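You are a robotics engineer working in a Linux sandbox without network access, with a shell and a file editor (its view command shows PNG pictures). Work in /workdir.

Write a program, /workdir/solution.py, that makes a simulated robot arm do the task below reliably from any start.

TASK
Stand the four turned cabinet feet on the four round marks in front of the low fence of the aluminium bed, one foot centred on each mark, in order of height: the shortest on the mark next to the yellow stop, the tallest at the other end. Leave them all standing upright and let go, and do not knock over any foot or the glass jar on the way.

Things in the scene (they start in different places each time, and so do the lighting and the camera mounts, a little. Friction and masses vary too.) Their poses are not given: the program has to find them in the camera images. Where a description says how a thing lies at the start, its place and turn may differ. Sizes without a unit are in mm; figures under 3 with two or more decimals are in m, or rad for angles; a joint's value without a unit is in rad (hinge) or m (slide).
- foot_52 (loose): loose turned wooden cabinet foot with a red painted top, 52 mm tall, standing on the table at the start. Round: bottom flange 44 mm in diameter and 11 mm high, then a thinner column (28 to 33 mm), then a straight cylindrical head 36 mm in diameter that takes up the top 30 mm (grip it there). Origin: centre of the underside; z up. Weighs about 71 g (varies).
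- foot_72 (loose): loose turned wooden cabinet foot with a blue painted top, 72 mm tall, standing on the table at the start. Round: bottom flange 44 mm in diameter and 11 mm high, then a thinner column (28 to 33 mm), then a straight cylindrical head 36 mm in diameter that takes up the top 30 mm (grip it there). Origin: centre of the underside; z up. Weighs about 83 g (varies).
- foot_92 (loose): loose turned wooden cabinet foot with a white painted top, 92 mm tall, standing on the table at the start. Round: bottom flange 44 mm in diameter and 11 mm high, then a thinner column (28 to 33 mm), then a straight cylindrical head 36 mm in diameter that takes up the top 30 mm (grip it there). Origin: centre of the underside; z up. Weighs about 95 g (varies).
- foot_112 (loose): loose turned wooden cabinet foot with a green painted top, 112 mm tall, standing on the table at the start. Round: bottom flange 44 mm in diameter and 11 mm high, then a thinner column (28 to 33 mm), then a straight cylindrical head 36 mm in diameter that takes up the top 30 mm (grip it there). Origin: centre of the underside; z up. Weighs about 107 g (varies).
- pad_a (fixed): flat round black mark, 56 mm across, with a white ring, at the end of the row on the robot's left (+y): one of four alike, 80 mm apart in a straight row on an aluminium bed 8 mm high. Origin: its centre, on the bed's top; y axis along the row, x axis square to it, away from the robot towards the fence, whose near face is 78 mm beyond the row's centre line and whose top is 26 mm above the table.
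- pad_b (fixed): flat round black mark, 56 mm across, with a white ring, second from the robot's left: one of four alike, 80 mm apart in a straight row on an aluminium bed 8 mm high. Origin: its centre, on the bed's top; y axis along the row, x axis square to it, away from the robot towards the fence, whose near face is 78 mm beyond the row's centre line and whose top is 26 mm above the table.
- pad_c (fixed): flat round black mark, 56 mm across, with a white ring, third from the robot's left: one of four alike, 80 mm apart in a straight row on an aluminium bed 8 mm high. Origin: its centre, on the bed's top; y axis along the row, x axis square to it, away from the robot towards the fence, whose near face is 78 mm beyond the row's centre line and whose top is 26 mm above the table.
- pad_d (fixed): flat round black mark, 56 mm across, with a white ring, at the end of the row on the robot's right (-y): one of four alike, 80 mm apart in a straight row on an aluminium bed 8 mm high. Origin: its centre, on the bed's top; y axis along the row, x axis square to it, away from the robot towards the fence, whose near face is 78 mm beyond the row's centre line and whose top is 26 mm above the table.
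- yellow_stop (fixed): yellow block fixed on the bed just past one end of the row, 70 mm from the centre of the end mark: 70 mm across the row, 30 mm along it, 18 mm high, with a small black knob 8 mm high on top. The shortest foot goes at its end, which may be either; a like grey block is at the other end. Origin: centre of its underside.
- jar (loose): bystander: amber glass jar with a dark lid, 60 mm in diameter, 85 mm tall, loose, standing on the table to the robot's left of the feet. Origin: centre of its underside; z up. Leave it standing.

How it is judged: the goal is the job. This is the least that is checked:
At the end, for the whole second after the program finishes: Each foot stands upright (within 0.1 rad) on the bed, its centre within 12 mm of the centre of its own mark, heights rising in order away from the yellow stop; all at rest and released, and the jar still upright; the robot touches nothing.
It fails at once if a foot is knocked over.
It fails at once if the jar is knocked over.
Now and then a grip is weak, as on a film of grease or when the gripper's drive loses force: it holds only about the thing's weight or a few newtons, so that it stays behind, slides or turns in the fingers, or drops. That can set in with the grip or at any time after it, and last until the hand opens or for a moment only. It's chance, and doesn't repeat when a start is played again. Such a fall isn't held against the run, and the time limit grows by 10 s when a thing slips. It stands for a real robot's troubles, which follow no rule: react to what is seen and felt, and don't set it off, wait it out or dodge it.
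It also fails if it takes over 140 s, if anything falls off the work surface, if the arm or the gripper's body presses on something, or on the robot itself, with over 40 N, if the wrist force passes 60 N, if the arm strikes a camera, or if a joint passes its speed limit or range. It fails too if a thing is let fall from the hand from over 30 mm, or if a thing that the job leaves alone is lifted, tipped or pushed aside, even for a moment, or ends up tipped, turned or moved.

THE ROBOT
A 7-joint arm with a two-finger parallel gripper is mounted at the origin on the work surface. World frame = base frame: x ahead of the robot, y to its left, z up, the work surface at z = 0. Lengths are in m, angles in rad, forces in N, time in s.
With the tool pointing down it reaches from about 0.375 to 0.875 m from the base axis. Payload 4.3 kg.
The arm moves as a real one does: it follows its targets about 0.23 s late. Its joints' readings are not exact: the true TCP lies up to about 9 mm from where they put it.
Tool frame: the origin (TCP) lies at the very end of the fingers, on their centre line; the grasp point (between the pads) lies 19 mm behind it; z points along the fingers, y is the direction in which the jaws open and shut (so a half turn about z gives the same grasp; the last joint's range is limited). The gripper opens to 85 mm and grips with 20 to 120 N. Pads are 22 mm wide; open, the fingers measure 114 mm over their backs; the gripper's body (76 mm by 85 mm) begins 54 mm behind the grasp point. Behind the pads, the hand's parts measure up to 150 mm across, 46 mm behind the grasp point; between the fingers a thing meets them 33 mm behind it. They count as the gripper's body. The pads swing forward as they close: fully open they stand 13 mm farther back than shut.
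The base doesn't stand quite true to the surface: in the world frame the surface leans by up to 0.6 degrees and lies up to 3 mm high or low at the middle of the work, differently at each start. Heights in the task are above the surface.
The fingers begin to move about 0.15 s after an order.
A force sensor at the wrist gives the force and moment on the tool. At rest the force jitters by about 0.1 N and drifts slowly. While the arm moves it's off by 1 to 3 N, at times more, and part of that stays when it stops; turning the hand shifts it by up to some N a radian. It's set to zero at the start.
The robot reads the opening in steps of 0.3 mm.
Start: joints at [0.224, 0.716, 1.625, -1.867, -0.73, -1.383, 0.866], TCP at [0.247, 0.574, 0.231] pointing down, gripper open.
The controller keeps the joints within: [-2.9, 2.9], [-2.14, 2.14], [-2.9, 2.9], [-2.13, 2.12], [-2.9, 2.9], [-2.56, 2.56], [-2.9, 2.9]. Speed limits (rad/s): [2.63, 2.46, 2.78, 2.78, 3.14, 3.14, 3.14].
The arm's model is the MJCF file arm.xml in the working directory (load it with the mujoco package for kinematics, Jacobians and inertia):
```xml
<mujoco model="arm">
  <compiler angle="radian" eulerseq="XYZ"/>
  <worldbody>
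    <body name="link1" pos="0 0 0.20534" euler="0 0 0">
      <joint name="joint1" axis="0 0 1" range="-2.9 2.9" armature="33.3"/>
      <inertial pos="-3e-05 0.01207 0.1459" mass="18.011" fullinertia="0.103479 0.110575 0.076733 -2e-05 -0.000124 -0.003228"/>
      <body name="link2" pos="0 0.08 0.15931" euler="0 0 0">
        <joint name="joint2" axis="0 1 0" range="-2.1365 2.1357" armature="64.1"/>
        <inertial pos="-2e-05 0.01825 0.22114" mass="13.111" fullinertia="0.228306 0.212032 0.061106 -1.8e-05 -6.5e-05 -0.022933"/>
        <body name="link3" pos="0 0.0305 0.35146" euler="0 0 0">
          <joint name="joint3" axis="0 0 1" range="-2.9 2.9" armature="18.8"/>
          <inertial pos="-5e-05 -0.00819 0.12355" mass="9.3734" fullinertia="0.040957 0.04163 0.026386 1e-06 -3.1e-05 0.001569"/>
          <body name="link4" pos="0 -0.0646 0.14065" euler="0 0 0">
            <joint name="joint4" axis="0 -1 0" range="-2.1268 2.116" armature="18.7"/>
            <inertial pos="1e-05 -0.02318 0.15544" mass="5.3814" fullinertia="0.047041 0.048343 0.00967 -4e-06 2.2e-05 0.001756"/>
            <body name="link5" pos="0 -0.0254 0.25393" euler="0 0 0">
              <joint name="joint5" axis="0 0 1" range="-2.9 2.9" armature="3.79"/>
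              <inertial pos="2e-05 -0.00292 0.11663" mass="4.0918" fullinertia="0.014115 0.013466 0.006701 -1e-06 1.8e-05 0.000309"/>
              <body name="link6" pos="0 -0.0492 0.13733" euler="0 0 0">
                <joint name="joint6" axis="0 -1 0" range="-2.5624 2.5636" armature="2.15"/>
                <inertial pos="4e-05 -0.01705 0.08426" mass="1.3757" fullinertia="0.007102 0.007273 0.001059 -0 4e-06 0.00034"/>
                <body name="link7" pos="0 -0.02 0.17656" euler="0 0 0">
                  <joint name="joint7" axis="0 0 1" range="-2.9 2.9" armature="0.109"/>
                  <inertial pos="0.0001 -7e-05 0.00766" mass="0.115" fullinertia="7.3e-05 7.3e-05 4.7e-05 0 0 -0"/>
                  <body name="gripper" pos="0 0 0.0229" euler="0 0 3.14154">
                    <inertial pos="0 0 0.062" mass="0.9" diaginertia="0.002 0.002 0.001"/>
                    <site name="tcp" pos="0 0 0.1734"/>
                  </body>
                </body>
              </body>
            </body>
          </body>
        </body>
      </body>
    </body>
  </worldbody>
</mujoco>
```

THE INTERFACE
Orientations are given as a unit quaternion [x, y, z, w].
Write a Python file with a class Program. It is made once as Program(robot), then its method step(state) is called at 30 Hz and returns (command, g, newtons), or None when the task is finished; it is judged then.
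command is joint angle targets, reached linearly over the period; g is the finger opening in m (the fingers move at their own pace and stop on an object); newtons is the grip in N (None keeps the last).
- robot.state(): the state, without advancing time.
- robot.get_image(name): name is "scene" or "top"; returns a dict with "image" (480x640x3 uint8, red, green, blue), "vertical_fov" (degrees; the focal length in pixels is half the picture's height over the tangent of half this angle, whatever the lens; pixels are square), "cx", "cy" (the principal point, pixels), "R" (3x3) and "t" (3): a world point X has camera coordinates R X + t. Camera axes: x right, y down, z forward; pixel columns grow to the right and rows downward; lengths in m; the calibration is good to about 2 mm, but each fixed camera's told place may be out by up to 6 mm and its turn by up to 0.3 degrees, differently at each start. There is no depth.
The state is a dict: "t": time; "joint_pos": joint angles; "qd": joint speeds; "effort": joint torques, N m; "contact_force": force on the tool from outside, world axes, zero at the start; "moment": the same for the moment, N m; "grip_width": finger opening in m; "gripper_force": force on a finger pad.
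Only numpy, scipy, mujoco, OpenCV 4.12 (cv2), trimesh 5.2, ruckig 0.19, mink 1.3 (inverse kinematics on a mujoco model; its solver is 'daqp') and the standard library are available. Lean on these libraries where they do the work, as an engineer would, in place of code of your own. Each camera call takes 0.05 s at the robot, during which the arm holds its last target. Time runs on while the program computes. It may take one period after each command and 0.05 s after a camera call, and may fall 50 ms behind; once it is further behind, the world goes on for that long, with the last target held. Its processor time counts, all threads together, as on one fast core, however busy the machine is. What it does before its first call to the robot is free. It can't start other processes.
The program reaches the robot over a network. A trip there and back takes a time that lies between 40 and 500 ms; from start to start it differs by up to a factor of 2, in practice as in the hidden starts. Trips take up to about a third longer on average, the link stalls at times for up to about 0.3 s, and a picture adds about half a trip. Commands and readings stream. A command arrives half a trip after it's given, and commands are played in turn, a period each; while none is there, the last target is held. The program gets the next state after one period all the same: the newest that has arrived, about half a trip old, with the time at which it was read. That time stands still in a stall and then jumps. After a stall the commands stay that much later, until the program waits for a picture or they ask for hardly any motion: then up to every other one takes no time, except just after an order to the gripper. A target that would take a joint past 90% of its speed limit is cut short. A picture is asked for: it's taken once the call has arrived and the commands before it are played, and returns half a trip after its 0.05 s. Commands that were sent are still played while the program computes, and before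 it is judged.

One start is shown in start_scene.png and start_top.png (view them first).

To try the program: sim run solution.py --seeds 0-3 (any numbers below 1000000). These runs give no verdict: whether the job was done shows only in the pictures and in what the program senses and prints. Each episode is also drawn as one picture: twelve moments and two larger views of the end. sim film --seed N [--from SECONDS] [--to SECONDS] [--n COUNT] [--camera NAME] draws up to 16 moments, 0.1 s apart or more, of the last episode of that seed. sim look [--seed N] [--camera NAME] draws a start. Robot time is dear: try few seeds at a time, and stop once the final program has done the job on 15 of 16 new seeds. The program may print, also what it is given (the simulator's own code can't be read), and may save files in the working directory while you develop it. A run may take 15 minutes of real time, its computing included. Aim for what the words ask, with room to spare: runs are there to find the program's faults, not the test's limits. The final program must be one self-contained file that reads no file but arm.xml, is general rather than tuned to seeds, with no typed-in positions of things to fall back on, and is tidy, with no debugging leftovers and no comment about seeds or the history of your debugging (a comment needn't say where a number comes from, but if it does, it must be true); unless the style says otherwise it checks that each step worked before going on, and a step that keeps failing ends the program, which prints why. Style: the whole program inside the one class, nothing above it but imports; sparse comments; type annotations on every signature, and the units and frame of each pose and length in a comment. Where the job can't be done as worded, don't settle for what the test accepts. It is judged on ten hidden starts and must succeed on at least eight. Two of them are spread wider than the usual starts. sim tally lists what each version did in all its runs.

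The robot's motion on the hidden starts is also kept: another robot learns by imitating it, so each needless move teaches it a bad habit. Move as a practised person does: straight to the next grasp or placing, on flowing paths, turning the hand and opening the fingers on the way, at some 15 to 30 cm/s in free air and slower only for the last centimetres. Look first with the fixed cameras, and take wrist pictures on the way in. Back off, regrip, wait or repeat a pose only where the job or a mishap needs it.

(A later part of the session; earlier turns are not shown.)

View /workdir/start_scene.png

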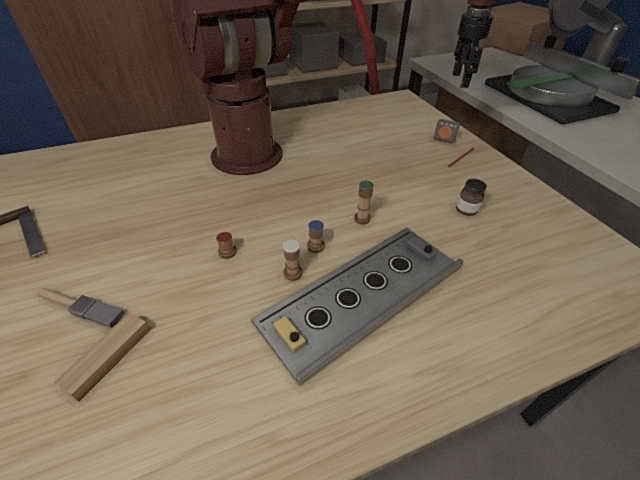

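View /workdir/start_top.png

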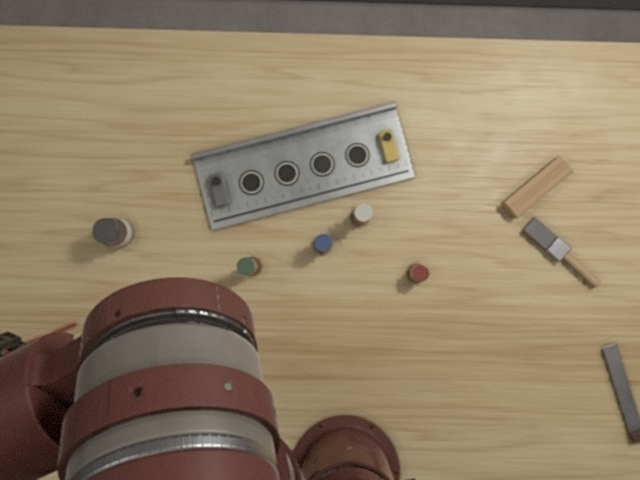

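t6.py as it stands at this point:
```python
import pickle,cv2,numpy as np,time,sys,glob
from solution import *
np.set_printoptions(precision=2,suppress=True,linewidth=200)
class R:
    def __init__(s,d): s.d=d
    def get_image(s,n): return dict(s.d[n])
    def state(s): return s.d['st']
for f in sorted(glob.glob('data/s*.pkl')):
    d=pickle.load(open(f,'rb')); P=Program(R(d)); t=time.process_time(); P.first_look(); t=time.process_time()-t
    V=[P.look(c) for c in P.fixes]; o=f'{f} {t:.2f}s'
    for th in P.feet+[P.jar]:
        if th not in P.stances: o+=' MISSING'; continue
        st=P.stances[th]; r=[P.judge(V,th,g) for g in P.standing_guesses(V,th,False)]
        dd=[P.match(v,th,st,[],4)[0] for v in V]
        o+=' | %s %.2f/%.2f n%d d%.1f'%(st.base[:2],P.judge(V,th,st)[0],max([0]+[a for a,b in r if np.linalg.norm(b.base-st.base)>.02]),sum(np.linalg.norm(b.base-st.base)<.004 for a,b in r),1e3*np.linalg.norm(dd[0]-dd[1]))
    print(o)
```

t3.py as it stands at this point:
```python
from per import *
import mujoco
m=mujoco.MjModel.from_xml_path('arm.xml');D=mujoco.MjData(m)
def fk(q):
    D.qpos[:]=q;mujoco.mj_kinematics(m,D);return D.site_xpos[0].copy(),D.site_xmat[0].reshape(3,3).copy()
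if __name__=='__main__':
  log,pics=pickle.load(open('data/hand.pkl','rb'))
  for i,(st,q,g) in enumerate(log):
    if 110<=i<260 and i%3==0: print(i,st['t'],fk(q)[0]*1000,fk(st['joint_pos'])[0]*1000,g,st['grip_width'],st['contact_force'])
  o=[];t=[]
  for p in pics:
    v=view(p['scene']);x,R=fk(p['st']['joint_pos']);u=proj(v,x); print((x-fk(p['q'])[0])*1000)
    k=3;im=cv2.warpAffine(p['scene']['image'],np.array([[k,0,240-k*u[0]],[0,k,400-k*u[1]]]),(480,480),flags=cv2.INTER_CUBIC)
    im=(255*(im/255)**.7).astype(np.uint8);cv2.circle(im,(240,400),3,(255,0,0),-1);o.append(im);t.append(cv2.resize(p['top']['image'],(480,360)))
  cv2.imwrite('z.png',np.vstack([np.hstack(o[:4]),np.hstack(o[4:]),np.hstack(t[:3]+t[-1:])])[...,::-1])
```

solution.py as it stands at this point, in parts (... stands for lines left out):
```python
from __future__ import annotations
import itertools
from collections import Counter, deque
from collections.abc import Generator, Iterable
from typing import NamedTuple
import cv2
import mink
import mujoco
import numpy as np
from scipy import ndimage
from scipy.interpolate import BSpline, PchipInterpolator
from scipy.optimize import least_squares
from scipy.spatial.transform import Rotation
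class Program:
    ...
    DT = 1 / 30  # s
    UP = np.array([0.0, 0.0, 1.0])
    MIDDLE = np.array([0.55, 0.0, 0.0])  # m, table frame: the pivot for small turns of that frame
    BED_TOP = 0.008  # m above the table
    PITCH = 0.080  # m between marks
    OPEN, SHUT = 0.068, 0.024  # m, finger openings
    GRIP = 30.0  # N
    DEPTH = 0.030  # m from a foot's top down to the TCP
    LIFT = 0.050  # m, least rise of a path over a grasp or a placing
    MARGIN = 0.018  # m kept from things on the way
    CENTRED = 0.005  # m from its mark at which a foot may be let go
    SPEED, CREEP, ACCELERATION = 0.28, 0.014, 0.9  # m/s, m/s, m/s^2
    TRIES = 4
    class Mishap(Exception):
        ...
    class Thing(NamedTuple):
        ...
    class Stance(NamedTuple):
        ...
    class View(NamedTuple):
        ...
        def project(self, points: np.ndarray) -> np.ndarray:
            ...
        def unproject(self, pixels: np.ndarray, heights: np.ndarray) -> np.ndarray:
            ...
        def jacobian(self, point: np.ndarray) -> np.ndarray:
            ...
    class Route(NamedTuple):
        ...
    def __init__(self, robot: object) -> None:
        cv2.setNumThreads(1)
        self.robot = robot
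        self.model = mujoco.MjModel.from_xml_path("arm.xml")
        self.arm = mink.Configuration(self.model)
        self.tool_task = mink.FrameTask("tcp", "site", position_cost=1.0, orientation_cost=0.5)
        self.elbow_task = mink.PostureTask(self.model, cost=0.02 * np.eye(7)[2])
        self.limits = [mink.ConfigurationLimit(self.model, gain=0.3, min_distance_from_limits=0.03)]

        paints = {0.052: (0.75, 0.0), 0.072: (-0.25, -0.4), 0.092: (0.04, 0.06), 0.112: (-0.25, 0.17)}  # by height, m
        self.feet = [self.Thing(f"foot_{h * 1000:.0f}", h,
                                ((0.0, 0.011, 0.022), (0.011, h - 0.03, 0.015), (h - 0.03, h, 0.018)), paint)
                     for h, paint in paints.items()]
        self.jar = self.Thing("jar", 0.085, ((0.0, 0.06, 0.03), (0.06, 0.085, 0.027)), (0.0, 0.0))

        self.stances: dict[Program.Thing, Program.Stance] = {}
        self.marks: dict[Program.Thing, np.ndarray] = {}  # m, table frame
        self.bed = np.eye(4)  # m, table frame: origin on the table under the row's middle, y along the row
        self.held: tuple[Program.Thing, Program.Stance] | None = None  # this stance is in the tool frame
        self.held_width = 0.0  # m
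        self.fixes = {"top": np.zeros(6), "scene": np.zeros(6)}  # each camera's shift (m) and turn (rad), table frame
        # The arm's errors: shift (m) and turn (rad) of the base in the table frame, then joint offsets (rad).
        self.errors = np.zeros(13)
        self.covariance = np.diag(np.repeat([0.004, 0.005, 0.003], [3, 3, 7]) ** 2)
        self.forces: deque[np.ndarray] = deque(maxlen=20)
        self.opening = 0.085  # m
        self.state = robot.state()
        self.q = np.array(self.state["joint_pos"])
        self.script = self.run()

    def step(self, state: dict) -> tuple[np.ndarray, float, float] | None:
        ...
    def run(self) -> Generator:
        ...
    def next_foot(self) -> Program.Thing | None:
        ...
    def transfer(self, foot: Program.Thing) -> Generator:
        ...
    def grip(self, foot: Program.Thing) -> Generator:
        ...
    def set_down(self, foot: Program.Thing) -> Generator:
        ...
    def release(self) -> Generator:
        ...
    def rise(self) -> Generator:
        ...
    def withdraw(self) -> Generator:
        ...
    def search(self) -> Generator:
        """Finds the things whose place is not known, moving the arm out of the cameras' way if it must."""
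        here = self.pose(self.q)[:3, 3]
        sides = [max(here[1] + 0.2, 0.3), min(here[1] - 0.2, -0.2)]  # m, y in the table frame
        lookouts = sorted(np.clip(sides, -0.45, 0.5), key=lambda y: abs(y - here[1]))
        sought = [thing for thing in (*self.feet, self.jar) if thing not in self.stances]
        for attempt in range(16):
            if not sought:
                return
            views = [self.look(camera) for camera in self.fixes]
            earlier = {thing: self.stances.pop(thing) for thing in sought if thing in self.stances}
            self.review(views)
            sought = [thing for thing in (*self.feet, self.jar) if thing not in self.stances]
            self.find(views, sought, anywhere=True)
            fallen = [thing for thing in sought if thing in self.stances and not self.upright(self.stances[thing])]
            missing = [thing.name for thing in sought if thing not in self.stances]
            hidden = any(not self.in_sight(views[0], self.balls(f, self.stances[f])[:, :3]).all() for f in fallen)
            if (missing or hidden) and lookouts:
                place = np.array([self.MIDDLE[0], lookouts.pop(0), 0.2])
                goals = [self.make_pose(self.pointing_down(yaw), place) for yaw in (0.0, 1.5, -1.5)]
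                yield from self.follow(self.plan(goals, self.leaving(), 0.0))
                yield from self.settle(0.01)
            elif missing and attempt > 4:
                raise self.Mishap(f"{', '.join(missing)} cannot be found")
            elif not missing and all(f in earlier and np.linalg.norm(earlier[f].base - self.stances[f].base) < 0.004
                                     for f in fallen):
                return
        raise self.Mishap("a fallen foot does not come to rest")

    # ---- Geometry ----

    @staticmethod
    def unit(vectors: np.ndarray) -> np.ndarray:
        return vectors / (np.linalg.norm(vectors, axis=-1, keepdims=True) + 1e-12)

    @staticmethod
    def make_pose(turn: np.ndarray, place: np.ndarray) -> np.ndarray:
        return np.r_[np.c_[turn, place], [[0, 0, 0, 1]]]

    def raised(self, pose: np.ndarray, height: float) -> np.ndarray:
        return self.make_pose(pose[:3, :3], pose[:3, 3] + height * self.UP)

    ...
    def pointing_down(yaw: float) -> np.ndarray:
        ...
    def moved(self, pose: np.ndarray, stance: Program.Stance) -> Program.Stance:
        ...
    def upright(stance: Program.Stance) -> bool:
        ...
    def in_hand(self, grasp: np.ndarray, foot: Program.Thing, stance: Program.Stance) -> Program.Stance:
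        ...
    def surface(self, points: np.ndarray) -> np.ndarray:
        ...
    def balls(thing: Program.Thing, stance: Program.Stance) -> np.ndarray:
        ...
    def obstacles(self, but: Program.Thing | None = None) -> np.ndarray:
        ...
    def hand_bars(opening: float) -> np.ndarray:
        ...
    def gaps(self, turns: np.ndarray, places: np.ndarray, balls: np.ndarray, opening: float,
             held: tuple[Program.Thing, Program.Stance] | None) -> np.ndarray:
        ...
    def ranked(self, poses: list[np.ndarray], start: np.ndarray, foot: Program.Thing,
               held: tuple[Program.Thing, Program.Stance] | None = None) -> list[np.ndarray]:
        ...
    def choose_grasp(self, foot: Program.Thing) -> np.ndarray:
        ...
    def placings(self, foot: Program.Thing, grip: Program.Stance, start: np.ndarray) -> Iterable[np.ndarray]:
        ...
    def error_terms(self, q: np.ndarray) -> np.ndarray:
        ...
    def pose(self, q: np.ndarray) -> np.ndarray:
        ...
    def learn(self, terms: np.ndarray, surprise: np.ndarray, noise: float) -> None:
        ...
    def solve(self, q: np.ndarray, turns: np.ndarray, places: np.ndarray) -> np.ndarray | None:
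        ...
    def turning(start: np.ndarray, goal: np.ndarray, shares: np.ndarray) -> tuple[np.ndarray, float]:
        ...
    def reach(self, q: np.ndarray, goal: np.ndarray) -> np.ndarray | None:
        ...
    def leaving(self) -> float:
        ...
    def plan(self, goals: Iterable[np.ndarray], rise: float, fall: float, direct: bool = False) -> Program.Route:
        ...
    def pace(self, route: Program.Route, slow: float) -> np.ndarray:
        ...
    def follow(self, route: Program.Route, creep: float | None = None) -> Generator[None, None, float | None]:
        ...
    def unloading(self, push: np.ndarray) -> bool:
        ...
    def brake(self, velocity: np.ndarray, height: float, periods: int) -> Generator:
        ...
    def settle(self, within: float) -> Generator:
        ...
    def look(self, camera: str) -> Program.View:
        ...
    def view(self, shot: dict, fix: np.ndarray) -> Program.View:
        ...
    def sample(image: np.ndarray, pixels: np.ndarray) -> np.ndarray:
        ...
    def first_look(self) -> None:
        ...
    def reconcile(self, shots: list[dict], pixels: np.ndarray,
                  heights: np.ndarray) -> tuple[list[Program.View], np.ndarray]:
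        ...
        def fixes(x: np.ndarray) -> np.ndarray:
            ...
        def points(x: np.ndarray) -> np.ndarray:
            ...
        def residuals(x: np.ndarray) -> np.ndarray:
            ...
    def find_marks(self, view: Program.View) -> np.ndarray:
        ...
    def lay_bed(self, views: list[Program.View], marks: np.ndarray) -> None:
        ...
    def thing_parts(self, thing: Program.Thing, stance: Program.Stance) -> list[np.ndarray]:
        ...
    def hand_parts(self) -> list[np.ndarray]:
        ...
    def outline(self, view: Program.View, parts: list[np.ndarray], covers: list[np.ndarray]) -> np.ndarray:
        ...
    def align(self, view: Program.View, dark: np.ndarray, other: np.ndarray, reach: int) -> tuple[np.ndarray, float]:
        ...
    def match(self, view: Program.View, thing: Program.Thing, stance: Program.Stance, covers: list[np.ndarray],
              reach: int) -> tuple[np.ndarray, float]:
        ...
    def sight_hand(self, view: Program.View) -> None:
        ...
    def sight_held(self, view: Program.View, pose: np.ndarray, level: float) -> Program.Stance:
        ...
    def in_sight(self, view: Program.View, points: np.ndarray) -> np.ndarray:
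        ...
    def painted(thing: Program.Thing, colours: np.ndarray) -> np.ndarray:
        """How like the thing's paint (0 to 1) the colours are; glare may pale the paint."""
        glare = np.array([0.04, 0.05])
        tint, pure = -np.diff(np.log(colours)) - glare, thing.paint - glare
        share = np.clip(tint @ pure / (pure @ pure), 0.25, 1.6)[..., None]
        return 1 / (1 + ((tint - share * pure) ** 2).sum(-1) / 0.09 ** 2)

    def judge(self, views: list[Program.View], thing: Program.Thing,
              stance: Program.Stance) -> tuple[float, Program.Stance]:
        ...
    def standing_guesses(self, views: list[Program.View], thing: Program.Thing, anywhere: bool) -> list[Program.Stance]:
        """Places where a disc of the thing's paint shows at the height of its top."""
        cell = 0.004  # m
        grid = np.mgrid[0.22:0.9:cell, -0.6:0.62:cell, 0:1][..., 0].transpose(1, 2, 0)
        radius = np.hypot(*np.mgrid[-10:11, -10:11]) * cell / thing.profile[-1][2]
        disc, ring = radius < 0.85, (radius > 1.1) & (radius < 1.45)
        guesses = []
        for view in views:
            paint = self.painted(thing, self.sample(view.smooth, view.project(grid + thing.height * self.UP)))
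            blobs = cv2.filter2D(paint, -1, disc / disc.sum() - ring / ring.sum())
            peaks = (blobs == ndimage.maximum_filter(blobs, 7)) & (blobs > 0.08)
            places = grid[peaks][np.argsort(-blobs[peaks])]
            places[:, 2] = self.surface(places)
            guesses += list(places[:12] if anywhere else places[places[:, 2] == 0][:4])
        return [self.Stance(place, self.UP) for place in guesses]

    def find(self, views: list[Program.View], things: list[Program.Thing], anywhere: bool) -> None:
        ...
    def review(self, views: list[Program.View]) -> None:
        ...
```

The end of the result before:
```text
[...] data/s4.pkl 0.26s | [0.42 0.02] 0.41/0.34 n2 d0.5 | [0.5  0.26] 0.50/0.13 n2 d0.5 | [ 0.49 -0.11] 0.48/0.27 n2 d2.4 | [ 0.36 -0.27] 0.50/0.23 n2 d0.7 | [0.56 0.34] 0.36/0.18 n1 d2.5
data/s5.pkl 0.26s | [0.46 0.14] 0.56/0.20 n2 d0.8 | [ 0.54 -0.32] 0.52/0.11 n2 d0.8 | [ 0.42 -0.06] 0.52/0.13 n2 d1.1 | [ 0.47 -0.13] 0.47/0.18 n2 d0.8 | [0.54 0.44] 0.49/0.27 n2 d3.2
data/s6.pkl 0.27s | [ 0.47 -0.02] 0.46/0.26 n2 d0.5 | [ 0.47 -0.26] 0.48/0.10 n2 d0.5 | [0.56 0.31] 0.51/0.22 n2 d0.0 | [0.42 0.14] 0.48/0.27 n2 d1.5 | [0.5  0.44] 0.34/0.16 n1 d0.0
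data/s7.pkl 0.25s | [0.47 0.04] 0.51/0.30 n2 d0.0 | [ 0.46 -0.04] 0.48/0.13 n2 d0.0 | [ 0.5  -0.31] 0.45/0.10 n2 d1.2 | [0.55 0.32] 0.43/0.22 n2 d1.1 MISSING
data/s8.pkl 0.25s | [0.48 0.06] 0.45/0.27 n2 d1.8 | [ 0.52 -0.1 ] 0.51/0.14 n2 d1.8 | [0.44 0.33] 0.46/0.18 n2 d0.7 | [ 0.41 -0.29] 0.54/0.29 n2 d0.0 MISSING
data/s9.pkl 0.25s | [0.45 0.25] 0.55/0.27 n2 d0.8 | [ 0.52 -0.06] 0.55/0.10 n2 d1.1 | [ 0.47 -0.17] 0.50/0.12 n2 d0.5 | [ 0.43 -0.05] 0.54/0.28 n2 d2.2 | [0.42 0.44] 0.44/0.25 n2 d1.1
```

```bash
cd /workdir; cat > t7.py <<'E'
import pickle,cv2,numpy as np,itertools
from solution import *
class R:
    def __init__(s,d): s.d=d
    def get_image(s,n): return dict(s.d[n])
    def state(s): return s.d['st']
S=[]
for s in (0,1,3,4,5,6,10,12,13,14):
    P=Program(R(pickle.load(open(f'data/s{s}.pkl','rb')))); P.first_look(); V=[P.look(c) for c in P.fixes]; S.append((P,V))
    print(s,[P.sample(v.smooth,v.project(P.stances[P.jar].base+[0,0,.085])+np.mgrid[-1:2,-1:2].T).mean((0,1)).round() for v in V])
r=[]
for hb,rn,hl,rl in itertools.product((.05,.056,.062),(.022,),(.068,.073),(.024,.025,.026,.027)):
    j=P.jar._replace(profile=((0,hb,.03),(hb,hl,rn),(hl,.085,rl)))
    m=np.mean([[P.match(v,j,P.stances[P.jar],[],4)[1] for v in V] for P,V in S],0); r.append((m.sum(),m,hb,hl,rl))
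for x in sorted(r,key=lambda x:-x[0])[:5]: print(x)
E
OMP_NUM_THREADS=1 python t7.py
```

```text
0 [array([129., 129., 129.], dtype=float32), array([146., 144., 145.], dtype=float32)]
1 [array([79., 81., 82.], dtype=float32), array([76., 75., 76.], dtype=float32)]
3 [array([117., 117., 118.], dtype=float32), array([42., 41., 40.], dtype=float32)]
4 [array([65., 66., 65.], dtype=float32), array([59., 55., 49.], dtype=float32)]
5 [array([97., 97., 99.], dtype=float32), array([121., 119., 119.], dtype=float32)]
6 [array([76., 71., 69.], dtype=float32), array([67., 60., 56.], dtype=float32)]
10 [array([78., 74., 70.], dtype=float32), array([88., 86., 84.], dtype=float32)]
12 [array([69., 70., 72.], dtype=float32), array([51., 49., 48.], dtype=float32)]
13 [array([130., 127., 129.], dtype=float32), array([94., 93., 96.], dtype=float32)]
14 [array([73., 72., 73.], dtype=float32), array([70., 63., 55.], dtype=float32)]
(np.float64(0.8938881367444992), array([0.37402523, 0.5198629 ]), 0.05, 0.068, 0.025)
(np.float64(0.8917927414178849), array([0.37402523, 0.51776751]), 0.05, 0.073, 0.025)
(np.float64(0.8903240919113159), array([0.37410696, 0.51621713]), 0.05, 0.073, 0.026)
(np.float64(0.8898895978927612), array([0.37410696, 0.51578263]), 0.05, 0.068, 0.026)
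(np.float64(0.8890615910291673), array([0.37407012, 0.51499147]), 0.056, 0.068, 0.026)
```

```bash
cd /workdir; python - <<'E'
s=open('solution.py').read()
s=s.replace('''self.Thing("jar", 0.085, ((0.0, 0.06, 0.03), (0.06, 0.085, 0.027)), (0.0, 0.0))''','''self.Thing("jar", 0.085, ((0.0, 0.053, 0.03), (0.053, 0.07, 0.022), (0.07, 0.085, 0.0255)), (0, 0))''')
s=s.replace('''    @staticmethod
    def painted(thing''','''    def painted(self, thing''')
s=s.replace('''        return 1 / (1 + ((tint - share * pure) ** 2).sum(-1) / 0.09 ** 2)''','''        leeway = 0.16 if thing == self.jar else 0.09
        return 1 / (1 + ((tint - share * pure) ** 2).sum(-1) / leeway ** 2)''')
s=s.replace('''            paint = self.painted(thing, self.sample(view.smooth, view.project(grid + thing.height * self.UP)))
''','''            colours = self.sample(view.smooth, view.project(grid + thing.height * self.UP))
            paint = self.painted(thing, colours)
            if thing == self.jar:
                paint *= 1.2 - colours[..., 0] / 200  # the lid is darker than the label
''')
s=s.replace("places[places[:, 2] == 0][:4]","places[places[:, 2] == 0][:5]")
s=s.replace('''        lookouts = sorted(np.clip(sides, -0.45, 0.5), key=lambda y: abs(y - here[1]))''','''        lookouts = sorted((y for y in sides if abs(y) < 0.55), key=lambda y: abs(y - here[1]))''')
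open('solution.py','w').write(s)
E
OMP_NUM_THREADS=1 python t6.py | awk -F'|' '{print $1,$6, ($6==""?"MISSING":"")}'
cat > hook.py <<'E'


import pickle as _pk, time as _tm
_Base=Program
np.set_printoptions(precision=1,suppress=True,linewidth=200)
class _Rob:
    def __init__(s,r): s.r=r; s.pics=[]
    def state(s): return s.r.state()
    def get_image(s,n):
        d=s.r.get_image(n); s.pics.append((n,dict(d),s.r.state())); return d
class Program(_Base):
    def __init__(s,r):
        super().__init__(_Rob(r)); s.log=[]; s.ev=[]
    def say(s,*a): print('%.2f'%s.state['t'],*a)
    def step(s,st):
        try: o=super().step(st)
        except Exception:
            import traceback; print(traceback.format_exc()); o=None
        s.log.append((st,s.q.copy(),s.opening))
        if len(s.log)==1:
            s.key=int(abs(s.robot.pics[0][1]['t'][0])*1e9)%10**6; print('key',s.key)
        if o is None: s.save()
        return o
    def save(s): _pk.dump((s.log,s.robot.pics,s.ev),open(f'/workdir/data/r_{s.key}.pkl','wb'))
    def learn(s,t,y,n):
        super().learn(t,y,n); s.say('  learn',y*(1e3 if len(y)==1 else 1),'off',1e3*s.error_terms(s.q)@s.errors,'sc %.2f'%s.sc)
    def align(s,*a):
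        r=super().align(*a); s.sc=r[1]; s.scs=getattr(s,'scs',[])[-6:]+[round(r[1],2)]; return r
    def sight_held(s,v,p,l):
        r=super().sight_held(v,p,l); s.say('  held err',1e3*(r.base-s.marks[s.held[0]])[:2],'tilt %.2f'%np.arccos(min(1,r.axis[2])),s.scs); return r
    def grip(s,f):
        yield from super().grip(f); P=s.pose(s.q); s.say('grip',f.name,'w %.1f F %.0f yaw %.0f'%(s.held_width*1e3,s.state['gripper_force'],np.degrees(np.arctan2(P[1,0],P[0,0]))))
    def review(s,v):
        sc=[round(s.judge(v,t,x)[0],2) for t,x in s.stances.items()]
        super().review(v); s.say('review',*[1e3*(s.stances[f].base-s.marks[f])[:2] if f in s.stances else None for f in s.feet],*sc)
    def find(s,v,t,anywhere):
        s.ev.append((len(s.robot.pics),{k.name:tuple(x) for k,x in s.stances.items()}))
        super().find(v,t,anywhere)
        if anywhere: s.say('find',*[(x.name,1e3*s.stances[x].base,10*s.stances[x].axis,round(s.judge(v,x,s.stances[x])[0],2)) if x in s.stances else None for x in t]); s.save()
E
cat > go.sh <<'E'
cat solution.py hook.py > dev.py
sim run dev.py --seeds $1 > out.txt
grep -E '^seed [0-9]+:|key ' out.txt | paste - - | awk '{gsub(":","",$2); print $2,$NF}' | while read s k; do mv data/r_$k.pkl data/run$s.pkl; done
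cat out.txt >> all_out.txt
E
sh go.sh 0-1; cat out.txt
```

```text
data/s0.pkl 0.28s   [0.46 0.47] 0.48/0.27 n1 d5.0 
data/s1.pkl 0.28s   [0.53 0.47] 0.50/0.20 n2 d1.0 
data/s10.pkl 0.30s   [0.57 0.43] 0.44/0.14 n2 d2.2 
data/s11.pkl 0.27s   [0.38 0.48] 0.43/0.15 n2 d2.7 
data/s12.pkl 0.28s   [0.55 0.35] 0.37/0.21 n1 d8.0 
data/s13.pkl 0.30s   [0.6  0.39] 0.46/0.13 n2 d1.2 
data/s14.pkl 0.30s   [0.56 0.39] 0.33/0.13 n0 d2.7 
data/s15.pkl 0.27s   [0.37 0.38] 0.40/0.18 n1 d9.6 
data/s2.pkl 0.29s   [0.48 0.42] 0.51/0.21 n2 d6.9 
data/s3.pkl 0.29s   [0.57 0.39] 0.44/0.12 n2 d2.2 
data/s4.pkl 0.30s   [0.56 0.34] 0.41/0.14 n2 d3.3 
data/s5.pkl 0.30s   [0.54 0.44] 0.50/0.17 n2 d1.4 
data/s6.pkl 0.29s   [0.5  0.44] 0.38/0.11 n2 d2.9 
data/s7.pkl 0.28s   MISSING
data/s8.pkl 0.27s   MISSING
data/s9.pkl 0.29s   [0.42 0.45] 0.48/0.25 n2 d2.4 
seed 0: stopped at 26.59 s: the force at the wrist passed 60 N (26.59 s, 0.7 s of it while the program computed)
  peaks (forces smoothed over 0.04 s; joint_speed as a share of its limit): {'wrist_N': 60.27, 'joint_speed': 0.51}
  printed:
    key 96416
    4.39   learn [ 1.2 -0.2] off [0.3 2.3 0. ] sc 0.68
    5.76 grip foot_112 w 35.2 F 30 yaw 20
    8.49   learn [1.9] off [0.8 2.3 1.1] sc 0.68
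    8.67   learn [-1.2  1.8] off [4.2 0.3 3.3] sc 0.65
    8.67   held err [ 2.9 -4.9] tilt 0.00 [0.47, 0.47, 0.45, 0.44, 0.43, 0.2, 0.47]
    8.93   learn [-0.2  0.5] off [4.8 0.  3.7] sc 0.67
    8.93   held err [ 3. -5.] tilt 0.00 [0.48, 0.5, 0.41, 0.47, 0.42, 0.31, 0.46]
    9.19   learn [0.  0.2] off [5.1 0.  3.8] sc 0.67
    9.19   held err [ 2.2 -4.7] tilt 0.00 [0.48, 0.5, 0.41, 0.48, 0.42, 0.31, 0.45]
    9.44   learn [-0.2  0. ] off [ 5.  -0.1  3.8] sc 0.68
    9.44   held err [10.2 -1.5] tilt 0.12 [0.47, 0.51, 0.41, 0.49, 0.42, 0.33, 0.43]
    foot_112: it would not stand centred
    11.20 review [-162.2   30.4] [-115.5  339.5] [-139.3   37.3] None 0.55 0.46 0.46 0.47
    11.20 find None
    13.35 review [-161.6   30. ] [-115.5  340. ] [-140.    37.5] None 0.56 0.52 0.5 0.47
    13.35 find ('foot_112', array([ 682.3, -200.2,    8. ]), array([ 0.,  0., 10.]), np.float64(0.52))
    16.27 grip foot_92 w 35.2 F 30 yaw 0
    18.93   learn [1.] off [5.7 0.1 4. ] sc 0.54
    19.18   learn [0.5 0. ] off [6.4 0.3 4.8] sc 0.65
    19.18   held err [4.1 1.6] tilt 0.00 [0.63, 0.52, 0.63, 0.56, 0.53, 0.44, 0.59]
    23.03 grip foot_72 w 35.2 F 29 yaw -40
    26.47   learn [1.3] off [6.9 0.5 4.6] sc 0.59
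seed 1: stopped at 14.43 s: the force at the wrist passed 60 N (14.43 s, 0.33 s of it while the program computed)
  peaks (forces smoothed over 0.04 s; joint_speed as a share of its limit): {'wrist_N': 60.48, 'joint_speed': 0.54}
  printed:
    key 89983
    4.74   learn [ 1.5 -0.2] off [-0.1  2.6 -0.3] sc 0.69
    6.11 grip foot_112 w 35.6 F 29 yaw 30
    9.84   learn [4.] off [-0.3  2.8  1.8] sc 0.69
    9.99   learn [2.2 0.2] off [3.5 4.6 4.2] sc 0.66
    9.99   held err [2.3 3.4] tilt 0.00 [0.67, 0.6, 0.5, 0.51, 0.38, 0.32, 0.52]
    13.26 grip foot_92 w 35.2 F 30 yaw -0
    foot_92: the hand met something on its way
seed 0 drawn, picture: /workdir/pics/film_19_0.png
seed 1 drawn, picture: /workdir/pics/film_19_1.png
2 run
mv: cannot stat 'data/r_89983.pkl': No such file or directory
```

```bash
cd /workdir; sim film --seed 1 --from 12.4 --to 14.4 --n 9 --camera scene; cat > pl.py <<'E'
import pickle,sys,numpy as np
from t3 import fk
np.set_printoptions(precision=1,suppress=True,linewidth=200)
log,pics,ev=pickle.load(open(f'data/run{sys.argv[1]}.pkl','rb'))
for st,q,g in log:
    if float(sys.argv[2])<st['t']<float(sys.argv[3]): print('%.2f'%st['t'],fk(q)[0]*1e3,fk(st['joint_pos'])[0]*1e3,g,'%.1f %.0f'%(st['grip_width']*1e3,st['gripper_force']),st['contact_force'],st['moment']*10)
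E
python pl.py 0 5.3 6.6; echo; python pl.py 0 7.7 10.2
```

```text
picture: /workdir/pics/part_0_1.png
5.33 [ 476.1 -123.1   82. ] [ 475.9 -123.4   84.8] 0.024 68.1 0 [ 4.6 -3.  -0.4] [-0.9 -1.6 -0.4]
5.36 [ 476.1 -123.1   82. ] [ 476.3 -123.4   84.6] 0.024 68.1 0 [ 4.6 -2.8  0.2] [-0.9 -1.5 -0.4]
5.38 [ 476.1 -123.1   82. ] [ 476.4 -123.5   84.3] 0.024 68.1 0 [ 4.8 -2.8  0. ] [-0.9 -1.5 -0.5]
5.43 [ 476.1 -123.1   82. ] [ 476.5 -123.5   83.9] 0.024 68.1 0 [ 4.6 -3.  -0.2] [-1.1 -1.4 -0.5]
5.46 [ 476.1 -123.1   82. ] [ 476.6 -123.6   83.8] 0.024 68.1 0 [ 4.4 -3.4  0. ] [-0.9 -1.6 -0.4]
5.49 [ 476.1 -123.1   82. ] [ 476.6 -123.5   83.6] 0.024 64.6 0 [ 4.8 -3.2 -0. ] [-0.9 -1.5 -0.5]
5.52 [ 476.1 -123.1   82. ] [ 476.5 -123.5   83.5] 0.024 61.1 0 [ 4.4 -3.3 -0. ] [-0.9 -1.5 -0.5]
5.56 [ 476.1 -123.1   82. ] [ 476.4 -123.5   83.3] 0.024 54.8 0 [ 4.7 -3.1  0. ] [-0.9 -1.4 -0.4]
5.59 [ 476.1 -123.1   82. ] [ 476.4 -123.5   83.1] 0.024 49.9 0 [ 4.2 -3.  -0.2] [-0.9 -1.5 -0.4]
5.62 [ 476.1 -123.1   82. ] [ 476.4 -123.5   83. ] 0.024 45.0 0 [ 4.4 -2.9 -0.1] [-0.8 -1.5 -0.4]
5.65 [ 476.1 -123.1   82. ] [ 476.3 -123.5   82.9] 0.024 41.2 0 [ 4.3 -3.   0.1] [-1.  -1.4 -0.4]
5.69 [ 476.1 -123.1   82. ] [ 476.3 -123.5   82.7] 0.024 35.2 33 [ 3.5 -1.   7. ] [ 2.5  0.2 -0.4]
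5.72 [ 476.1 -123.1   82. ] [ 476.2 -123.5   82.6] 0.024 35.2 30 [ 4.2 -2.  12.9] [ 0.2 -0.7 -0.5]
5.76 [ 476.1 -123.1   82.1] [ 476.3 -123.5   82.6] 0.024 35.2 30 [ 4.2 -1.3 16.3] [ 1.3 -0.4 -0.5]
5.79 [ 476.1 -123.1   82.5] [ 476.2 -123.5   82.6] 0.024 35.2 30 [ 4.1 -1.3 17. ] [ 1.6 -0.3 -0.5]
5.83 [ 476.1 -123.1   83.4] [ 476.2 -123.5   82.6] 0.024 35.2 30 [ 4.  -1.  16.6] [ 1.7 -0.2 -0.5]
5.86 [ 476.1 -123.1   85. ] [ 476.3 -123.5   82.6] 0.024 35.2 30 [ 4.  -0.8 16.8] [ 1.8 -0.1 -0.6]
5.90 [ 476.1 -123.1   87.5] [ 476.3 -123.5   82.6] 0.024 35.2 30 [ 3.9 -0.9 16.9] [ 2.   0.  -0.5]
5.92 [ 476.1 -123.1   91. ] [ 476.2 -123.5   82.6] 0.024 35.2 30 [ 4.  -0.9 16.9] [ 2.1  0.  -0.4]
5.96 [ 476.1 -123.1   95.4] [ 476.3 -123.5   82.6] 0.024 35.2 30 [ 3.8 -0.8 16.5] [ 2.   0.1 -0.6]
5.98 [ 476.1 -123.1  100.4] [ 476.3 -123.5   82.6] 0.024 35.2 30 [ 3.7 -1.  16.8] [ 2.1 -0.  -0.5]
6.03 [ 476.1 -123.1  105.6] [ 476.3 -123.5   82.6] 0.024 35.2 30 [ 4.  -0.9 16.8] [ 2.1 -0.1 -0.6]
6.06 [ 476.1 -123.1  110.6] [ 476.3 -123.5   82.6] 0.024 35.2 30 [ 4.  -1.  16.8] [ 2.   0.  -0.5]
6.09 [ 476.1 -123.1  115. ] [ 476.3 -123.5   82.6] 0.024 35.2 30 [ 4.2 -1.5 12.6] [ 1.2 -0.4 -0.6]
6.12 [ 476.4 -123.2  118.9] [ 476.3 -123.5   82.9] 0.024 35.2 30 [ 5.  -3.3 -1.8] [-1.2 -1.8 -0.6]
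6.15 [ 477.9 -123.8  122.2] [ 476.1 -123.4   83.3] 0.024 35.2 30 [ 5.5 -3.1 -1.7] [-0.9 -2.3 -0.4]
6.19 [ 480.8 -124.9  124.8] [ 474.8 -123.3   84.9] 0.024 35.2 30 [ 5.2 -3.7 -2.1] [-1.2 -2.2 -0.4]
6.22 [ 484.6 -126.3  127.1] [ 472.7 -122.9   86.9] 0.024 35.2 30 [ 4.2 -3.8 -2.3] [-1.  -1.6 -0.4]
6.26 [ 489.5 -128.1  129. ] [ 470.8 -122.6   89.8] 0.024 35.2 30 [ 3.4 -3.3 -2.3] [-0.8 -1.1 -0.5]
6.30 [ 495.4 -130.3  130.6] [ 469.4 -122.4   94.5] 0.024 35.2 30 [ 3.  -3.4 -2.1] [-0.7 -0.7 -0.4]
6.33 [ 502.3 -132.8  131.9] [ 469.4 -122.4   98. ] 0.024 35.2 30 [ 3.1 -3.3 -1.2] [-0.8 -0.8 -0.5]
6.36 [ 510.  -135.7  132.9] [ 470.4 -122.5  102.9] 0.024 35.2 30 [ 3.7 -3.2 -1.7] [-0.8 -0.8 -0.5]
6.40 [ 518.2 -138.7  133.6] [ 473.  -123.   109.4] 0.024 35.2 30 [ 3.6 -2.9 -1.7] [-0.7 -1.  -0.4]
6.42 [ 526.8 -141.9  134.1] [ 475.  -123.5  113.2] 0.024 35.2 30 [ 3.3 -2.8 -1.6] [-0.6 -1.  -0.4]
6.46 [ 535.6 -145.1  134.5] [ 478.2 -124.3  117.9] 0.024 35.2 30 [ 3.9 -3.  -1.1] [-0.7 -1.1 -0.4]
6.49 [ 544.3 -148.4  134.8] [ 481.6 -125.3  122.1] 0.024 35.2 30 [ 3.4 -2.8 -1.4] [-0.8 -1.  -0.4]
6.53 [ 553.  -151.6  135.2] [ 485.6 -126.6  125.7] 0.024 35.2 30 [ 3.5 -3.6 -0.9] [-0.9 -1.1 -0.5]
6.56 [ 561.8 -154.8  135.6] [ 490.  -128.1  128.8] 0.024 35.2 30 [ 2.7 -3.8 -1.2] [-0.7 -0.7 -0.4]
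6.59 [ 570.5 -158.   136. ] [ 495.2 -129.9  131.5] 0.024 35.2 30 [ 3.5 -3.1 -1.4] [-0.6 -0.8 -0.4]

7.72 [ 681.1 -198.8   93.6] [ 681.  -198.3  106.4] 0.024 35.2 30 [ 4.4 -2.9 -1.9] [-1.  -1.6 -0.5]
7.76 [ 681.1 -198.8   93.1] [ 681.3 -198.3  104.6] 0.024 35.2 30 [ 4.7 -2.7 -1.3] [-0.9 -1.5 -0.5]
7.79 [ 681.1 -198.8   92.6] [ 681.5 -198.4  103.1] 0.024 35.2 30 [ 4.7 -2.6 -1.5] [-0.9 -1.5 -0.5]
7.83 [ 681.1 -198.8   92.1] [ 681.8 -198.4  101.4] 0.024 35.2 30 [ 4.5 -2.9 -1.1] [-1.  -1.5 -0.4]
7.86 [ 681.1 -198.8   91.7] [ 682.1 -198.6  100.6] 0.024 35.2 30 [ 4.9 -3.1 -1. ] [-0.9 -1.7 -0.4]
7.88 [ 681.1 -198.8   91.2] [ 682.3 -198.6   99.8] 0.024 35.2 30 [ 4.6 -3.1 -0.9] [-0.9 -1.4 -0.5]
7.92 [ 681.1 -198.8   90.7] [ 682.5 -198.7   98.9] 0.024 35.2 30 [ 4.8 -2.3 -1.1] [-0.9 -1.7 -0.5]
7.96 [ 681.1 -198.8   90.3] [ 682.6 -198.7   97.8] 0.024 35.2 30 [ 4.5 -3.1 -1.3] [-0.9 -1.5 -0.4]
7.99 [ 681.1 -198.8   89.8] [ 682.4 -198.8   96.9] 0.024 35.2 30 [ 4.3 -3.4 -1.3] [-1.  -1.5 -0.5]
8.03 [ 681.1 -198.8   89.3] [ 682.2 -198.7   96.1] 0.024 35.2 30 [ 4.6 -3.1 -1.4] [-0.9 -1.6 -0.4]
8.06 [ 681.1 -198.8   88.9] [ 682.  -198.6   95.3] 0.024 35.2 30 [ 4.9 -2.8 -1.5] [-0.8 -1.4 -0.4]
8.09 [ 681.1 -198.8   88.4] [ 681.8 -198.5   94.5] 0.024 35.2 30 [ 4.6 -2.6 -1. ] [-0.8 -1.5 -0.4]
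8.12 [ 681.1 -198.8   87.9] [ 681.6 -198.5   93.8] 0.024 35.2 30 [ 4.4 -2.9 -1.1] [-0.9 -1.5 -0.4]
8.15 [ 681.1 -198.8   87.5] [ 681.4 -198.4   93.2] 0.024 35.2 30 [ 4.4 -3.  -1.2] [-0.9 -1.5 -0.5]
8.19 [ 681.1 -198.8   87. ] [ 681.4 -198.4   92.5] 0.024 35.2 30 [ 4.6 -2.9 -1. ] [-0.9 -1.5 -0.5]
8.22 [ 681.1 -198.8   86.5] [ 681.3 -198.5   92. ] 0.024 35.2 30 [ 4.3 -3.  -1. ] [-0.8 -1.4 -0.4]
8.26 [ 681.1 -198.8   86.1] [ 681.4 -198.5   91.3] 0.024 35.2 30 [ 4.9 -3.2 -1.1] [-0.9 -1.4 -0.5]
8.29 [ 681.1 -198.8   85.6] [ 681.4 -198.4   90.8] 0.024 35.2 30 [ 4.6 -3.1 -1.2] [-1.  -1.5 -0.4]
8.32 [ 681.1 -198.8   85.1] [ 681.4 -198.5   90.2] 0.024 35.2 30 [ 4.5 -3.7 -0.8] [-1.  -1.4 -0.4]
8.35 [ 681.1 -198.8   84.7] [ 681.4 -198.5   89.9] 0.024 35.2 30 [ 4.3 -3.5 -0.7] [-1.  -1.5 -0.4]
8.38 [ 681.1 -198.8   84.2] [ 681.4 -198.5   89.2] 0.024 35.2 30 [ 4.3 -3.  -1. ] [-1.  -1.5 -0.5]
8.43 [ 681.1 -198.8   86.5] [ 681.4 -198.4   88.7] 0.024 35.2 32 [ 3.2  0.6 20.4] [ 6.   1.5 -0.6]
8.46 [ 681.1 -198.8   88.7] [ 681.5 -198.5   88.5] 0.024 35.2 30 [ 2.8  2.2 22.3] [ 9.   2.7 -0.5]
8.49 [ 681.1 -198.8   88.8] [ 681.6 -198.5   88.3] 0.024 35.2 30 [ 2.4  2.7 29.1] [10.3  4.  -0.7]
8.71 [ 681.1 -198.8   88.4] [ 682.2 -198.6   87.9] 0.024 35.2 28 [ 1.   1.6 27.5] [ 8.6  6.3 -0.5]
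8.72 [ 681.1 -198.8   87.9] [ 682.2 -198.6   87.9] 0.024 35.2 28 [ 1.1  1.8 27.4] [ 8.4  6.3 -0.5]
8.77 [ 681.1 -198.8   88. ] [ 682.2 -198.7   88. ] 0.024 35.2 28 [ 1.   1.8 27.4] [ 8.5  6.3 -0.5]
8.96 [ 681.1 -198.8   88. ] [ 682.2 -198.6   88. ] 0.024 35.2 28 [ 1.2  1.8 27.5] [ 8.4  6.1 -0.6]
9.00 [ 681.1 -198.8   88. ] [ 682.2 -198.6   87.9] 0.024 35.2 28 [ 0.9  1.8 27.4] [ 8.3  6.2 -0.6]
9.03 [ 681.1 -198.8   88.1] [ 682.2 -198.6   87.9] 0.024 35.2 28 [ 1.1  1.8 27.6] [ 8.4  6.3 -0.6]
9.23 [ 681.1 -198.8   88. ] [ 682.2 -198.6   88. ] 0.024 35.2 28 [ 0.9  1.7 27.5] [ 8.3  6.2 -0.5]
9.26 [ 681.1 -198.8   88. ] [ 682.2 -198.6   88. ] 0.024 35.2 28 [ 0.8  1.7 27.5] [ 8.3  6.2 -0.5]
9.29 [ 681.1 -198.8   88. ] [ 682.2 -198.6   87.9] 0.068 35.2 28 [ 1.1  1.7 27.3] [ 8.4  6.1 -0.5]
9.45 [ 681.1 -198.8   88. ] [ 682.2 -198.6   87.9] 0.068 35.2 28 [ 1.   1.7 27.4] [ 8.4  6.3 -0.6]
9.45 [ 681.1 -198.8   88. ] [ 682.2 -198.6   87.9] 0.068 35.2 28 [ 1.   1.7 27.4] [ 8.4  6.3 -0.6]
9.54 [ 681.1 -198.8   88. ] [ 682.2 -198.6   88. ] 0.068 35.2 28 [ 1.   1.8 27.4] [ 8.4  6.1 -0.6]
9.57 [ 681.1 -198.8   88. ] [ 682.2 -198.7   88. ] 0.068 35.2 28 [ 1.   1.7 27.4] [ 8.3  6.2 -0.6]
9.62 [ 681.1 -198.8   88. ] [ 682.1 -198.6   87.9] 0.068 35.2 28 [ 1.   1.7 27.5] [ 8.3  6.2 -0.5]
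9.64 [ 681.1 -198.8   88. ] [ 682.1 -198.6   87.9] 0.068 35.2 28 [ 1.1  1.6 27.4] [ 8.3  6.1 -0.5]
9.68 [ 681.1 -198.8   88. ] [ 682.2 -198.6   88. ] 0.068 35.2 28 [ 0.8  1.6 27.5] [ 8.4  6.2 -0.6]
9.71 [ 681.1 -198.8   88. ] [ 682.2 -198.6   87.9] 0.068 35.2 28 [ 1.   1.8 27.4] [ 8.4  6.3 -0.5]
9.74 [ 681.1 -198.8   88. ] [ 682.1 -198.6   87.7] 0.068 38.7 0 [ 4.  -3.  -0.8] [-0.9 -1.3 -0.4]
9.78 [ 681.1 -198.8   88.1] [ 682.1 -198.6   87.8] 0.068 43.6 0 [ 4.7 -3.2  0.6] [-1.  -1.6 -0.4]
9.81 [ 681.1 -198.8   88.5] [ 682.  -198.6   87.8] 0.068 48.5 0 [ 4.5 -3.4  0.2] [-1.1 -1.4 -0.5]
9.84 [ 681.1 -198.8   89.4] [ 682.  -198.5   87.7] 0.068 53.4 0 [ 4.7 -3.2  0.2] [-0.9 -1.5 -0.4]
9.87 [ 681.1 -198.8   91. ] [ 682.  -198.6   87.8] 0.068 57.2 0 [ 4.6 -3.3  0. ] [-0.9 -1.6 -0.4]
9.91 [ 681.1 -198.8   93.5] [ 681.9 -198.5   87.7] 0.068 63.2 0 [ 4.5 -3.3  0.1] [-1.  -1.5 -0.4]
9.95 [ 681.1 -198.8   97. ] [ 681.9 -198.5   87.7] 0.068 67.7 0 [ 4.7 -3.1  0.4] [-0.9 -1.5 -0.5]
9.97 [ 681.1 -198.8  101.5] [ 681.9 -198.6   87.7] 0.068 67.7 0 [ 4.4 -3.3  0. ] [-1.  -1.4 -0.5]
10.01 [ 681.1 -198.8  106.9] [ 681.9 -198.6   87.7] 0.068 68.1 0 [ 4.6 -3.3  0.3] [-1.  -1.5 -0.5]
10.05 [ 681.1 -198.8  112.9] [ 681.9 -198.5   87.7] 0.068 68.1 0 [ 4.6 -3.4  0.1] [-1.  -1.5 -0.5]
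10.07 [ 681.1 -198.8  119. ] [ 681.9 -198.6   87.7] 0.068 68.1 0 [ 4.4 -3.3  0.4] [-1.  -1.5 -0.4]
10.11 [ 681.2 -198.8  125. ] [ 681.9 -198.6   87.7] 0.068 68.1 0 [ 4.4 -3.2  0.3] [-1.  -1.5 -0.4]
10.14 [ 681.2 -198.9  130.4] [ 681.7 -198.5   87.7] 0.068 68.1 0 [ 4.9 -3.1  0.1] [-1.1 -1.9 -0.5]
10.17 [ 681.2 -198.9  135.1] [ 681.3 -198.4   87.8] 0.068 68.1 0 [ 4.7 -3.  -0.4] [-1.1 -1.7 -0.4]
```

View /workdir/pics/part_0_1.png

```bash
cd /workdir; python - <<'E'
import pickle,cv2,numpy as np
log,pics,ev=pickle.load(open('data/run0.pkl','rb'))
print([(n,s['t']) for n,d,s in pics])
cv2.imwrite('z.png',np.hstack([cv2.resize(pics[i][1]['image'][170:400,120:320],None,fx=4,fy=4,interpolation=cv2.INTER_CUBIC) for i in (3,8)])[...,::-1])
E
```

View /workdir/z.png

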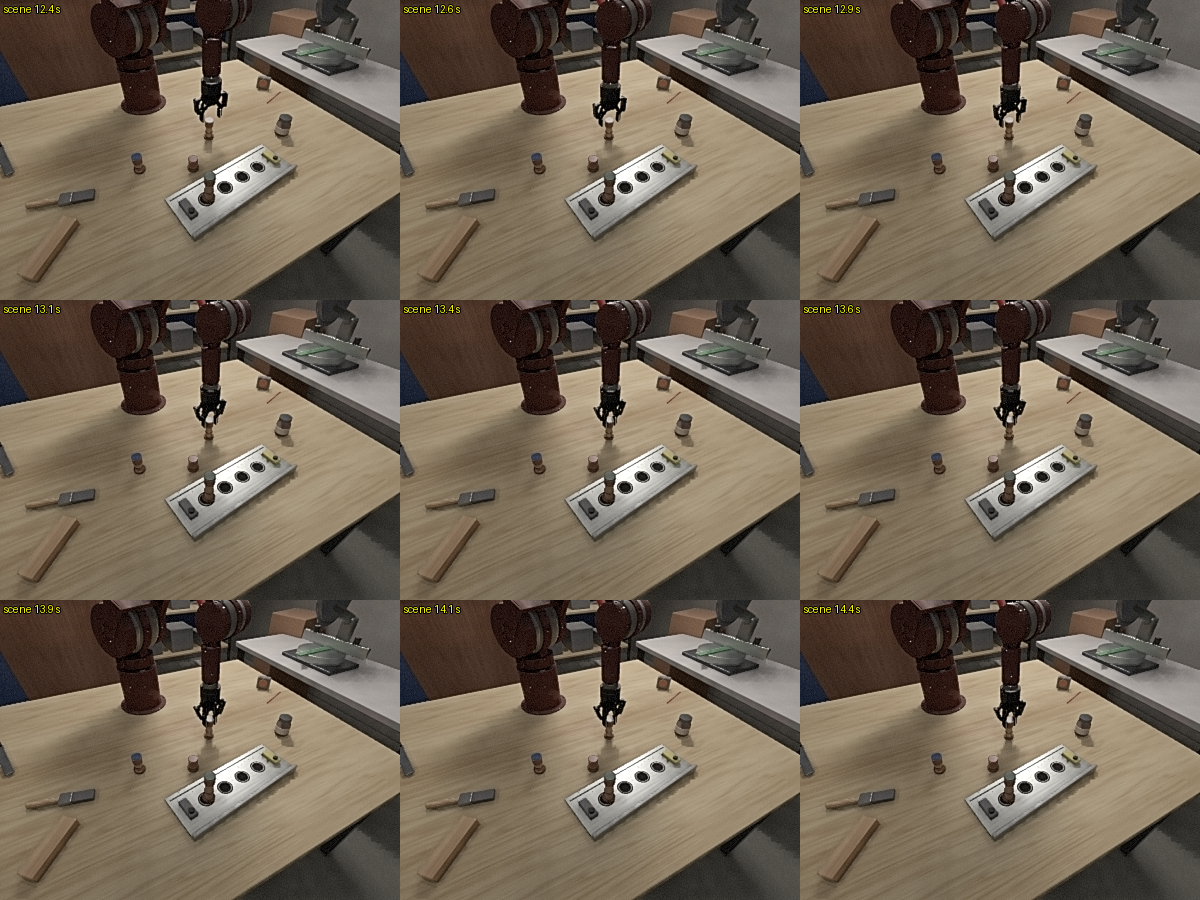

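```text
[('top', 0.1167), ('scene', 0.2583), ('scene', 4.3917), ('scene', 8.6667), ('scene', 8.9333), ('scene', 9.1917), ('scene', 9.4417), ('top', 11.0333), ('scene', 11.2), ('top', 13.2), ('scene', 13.35)]
```

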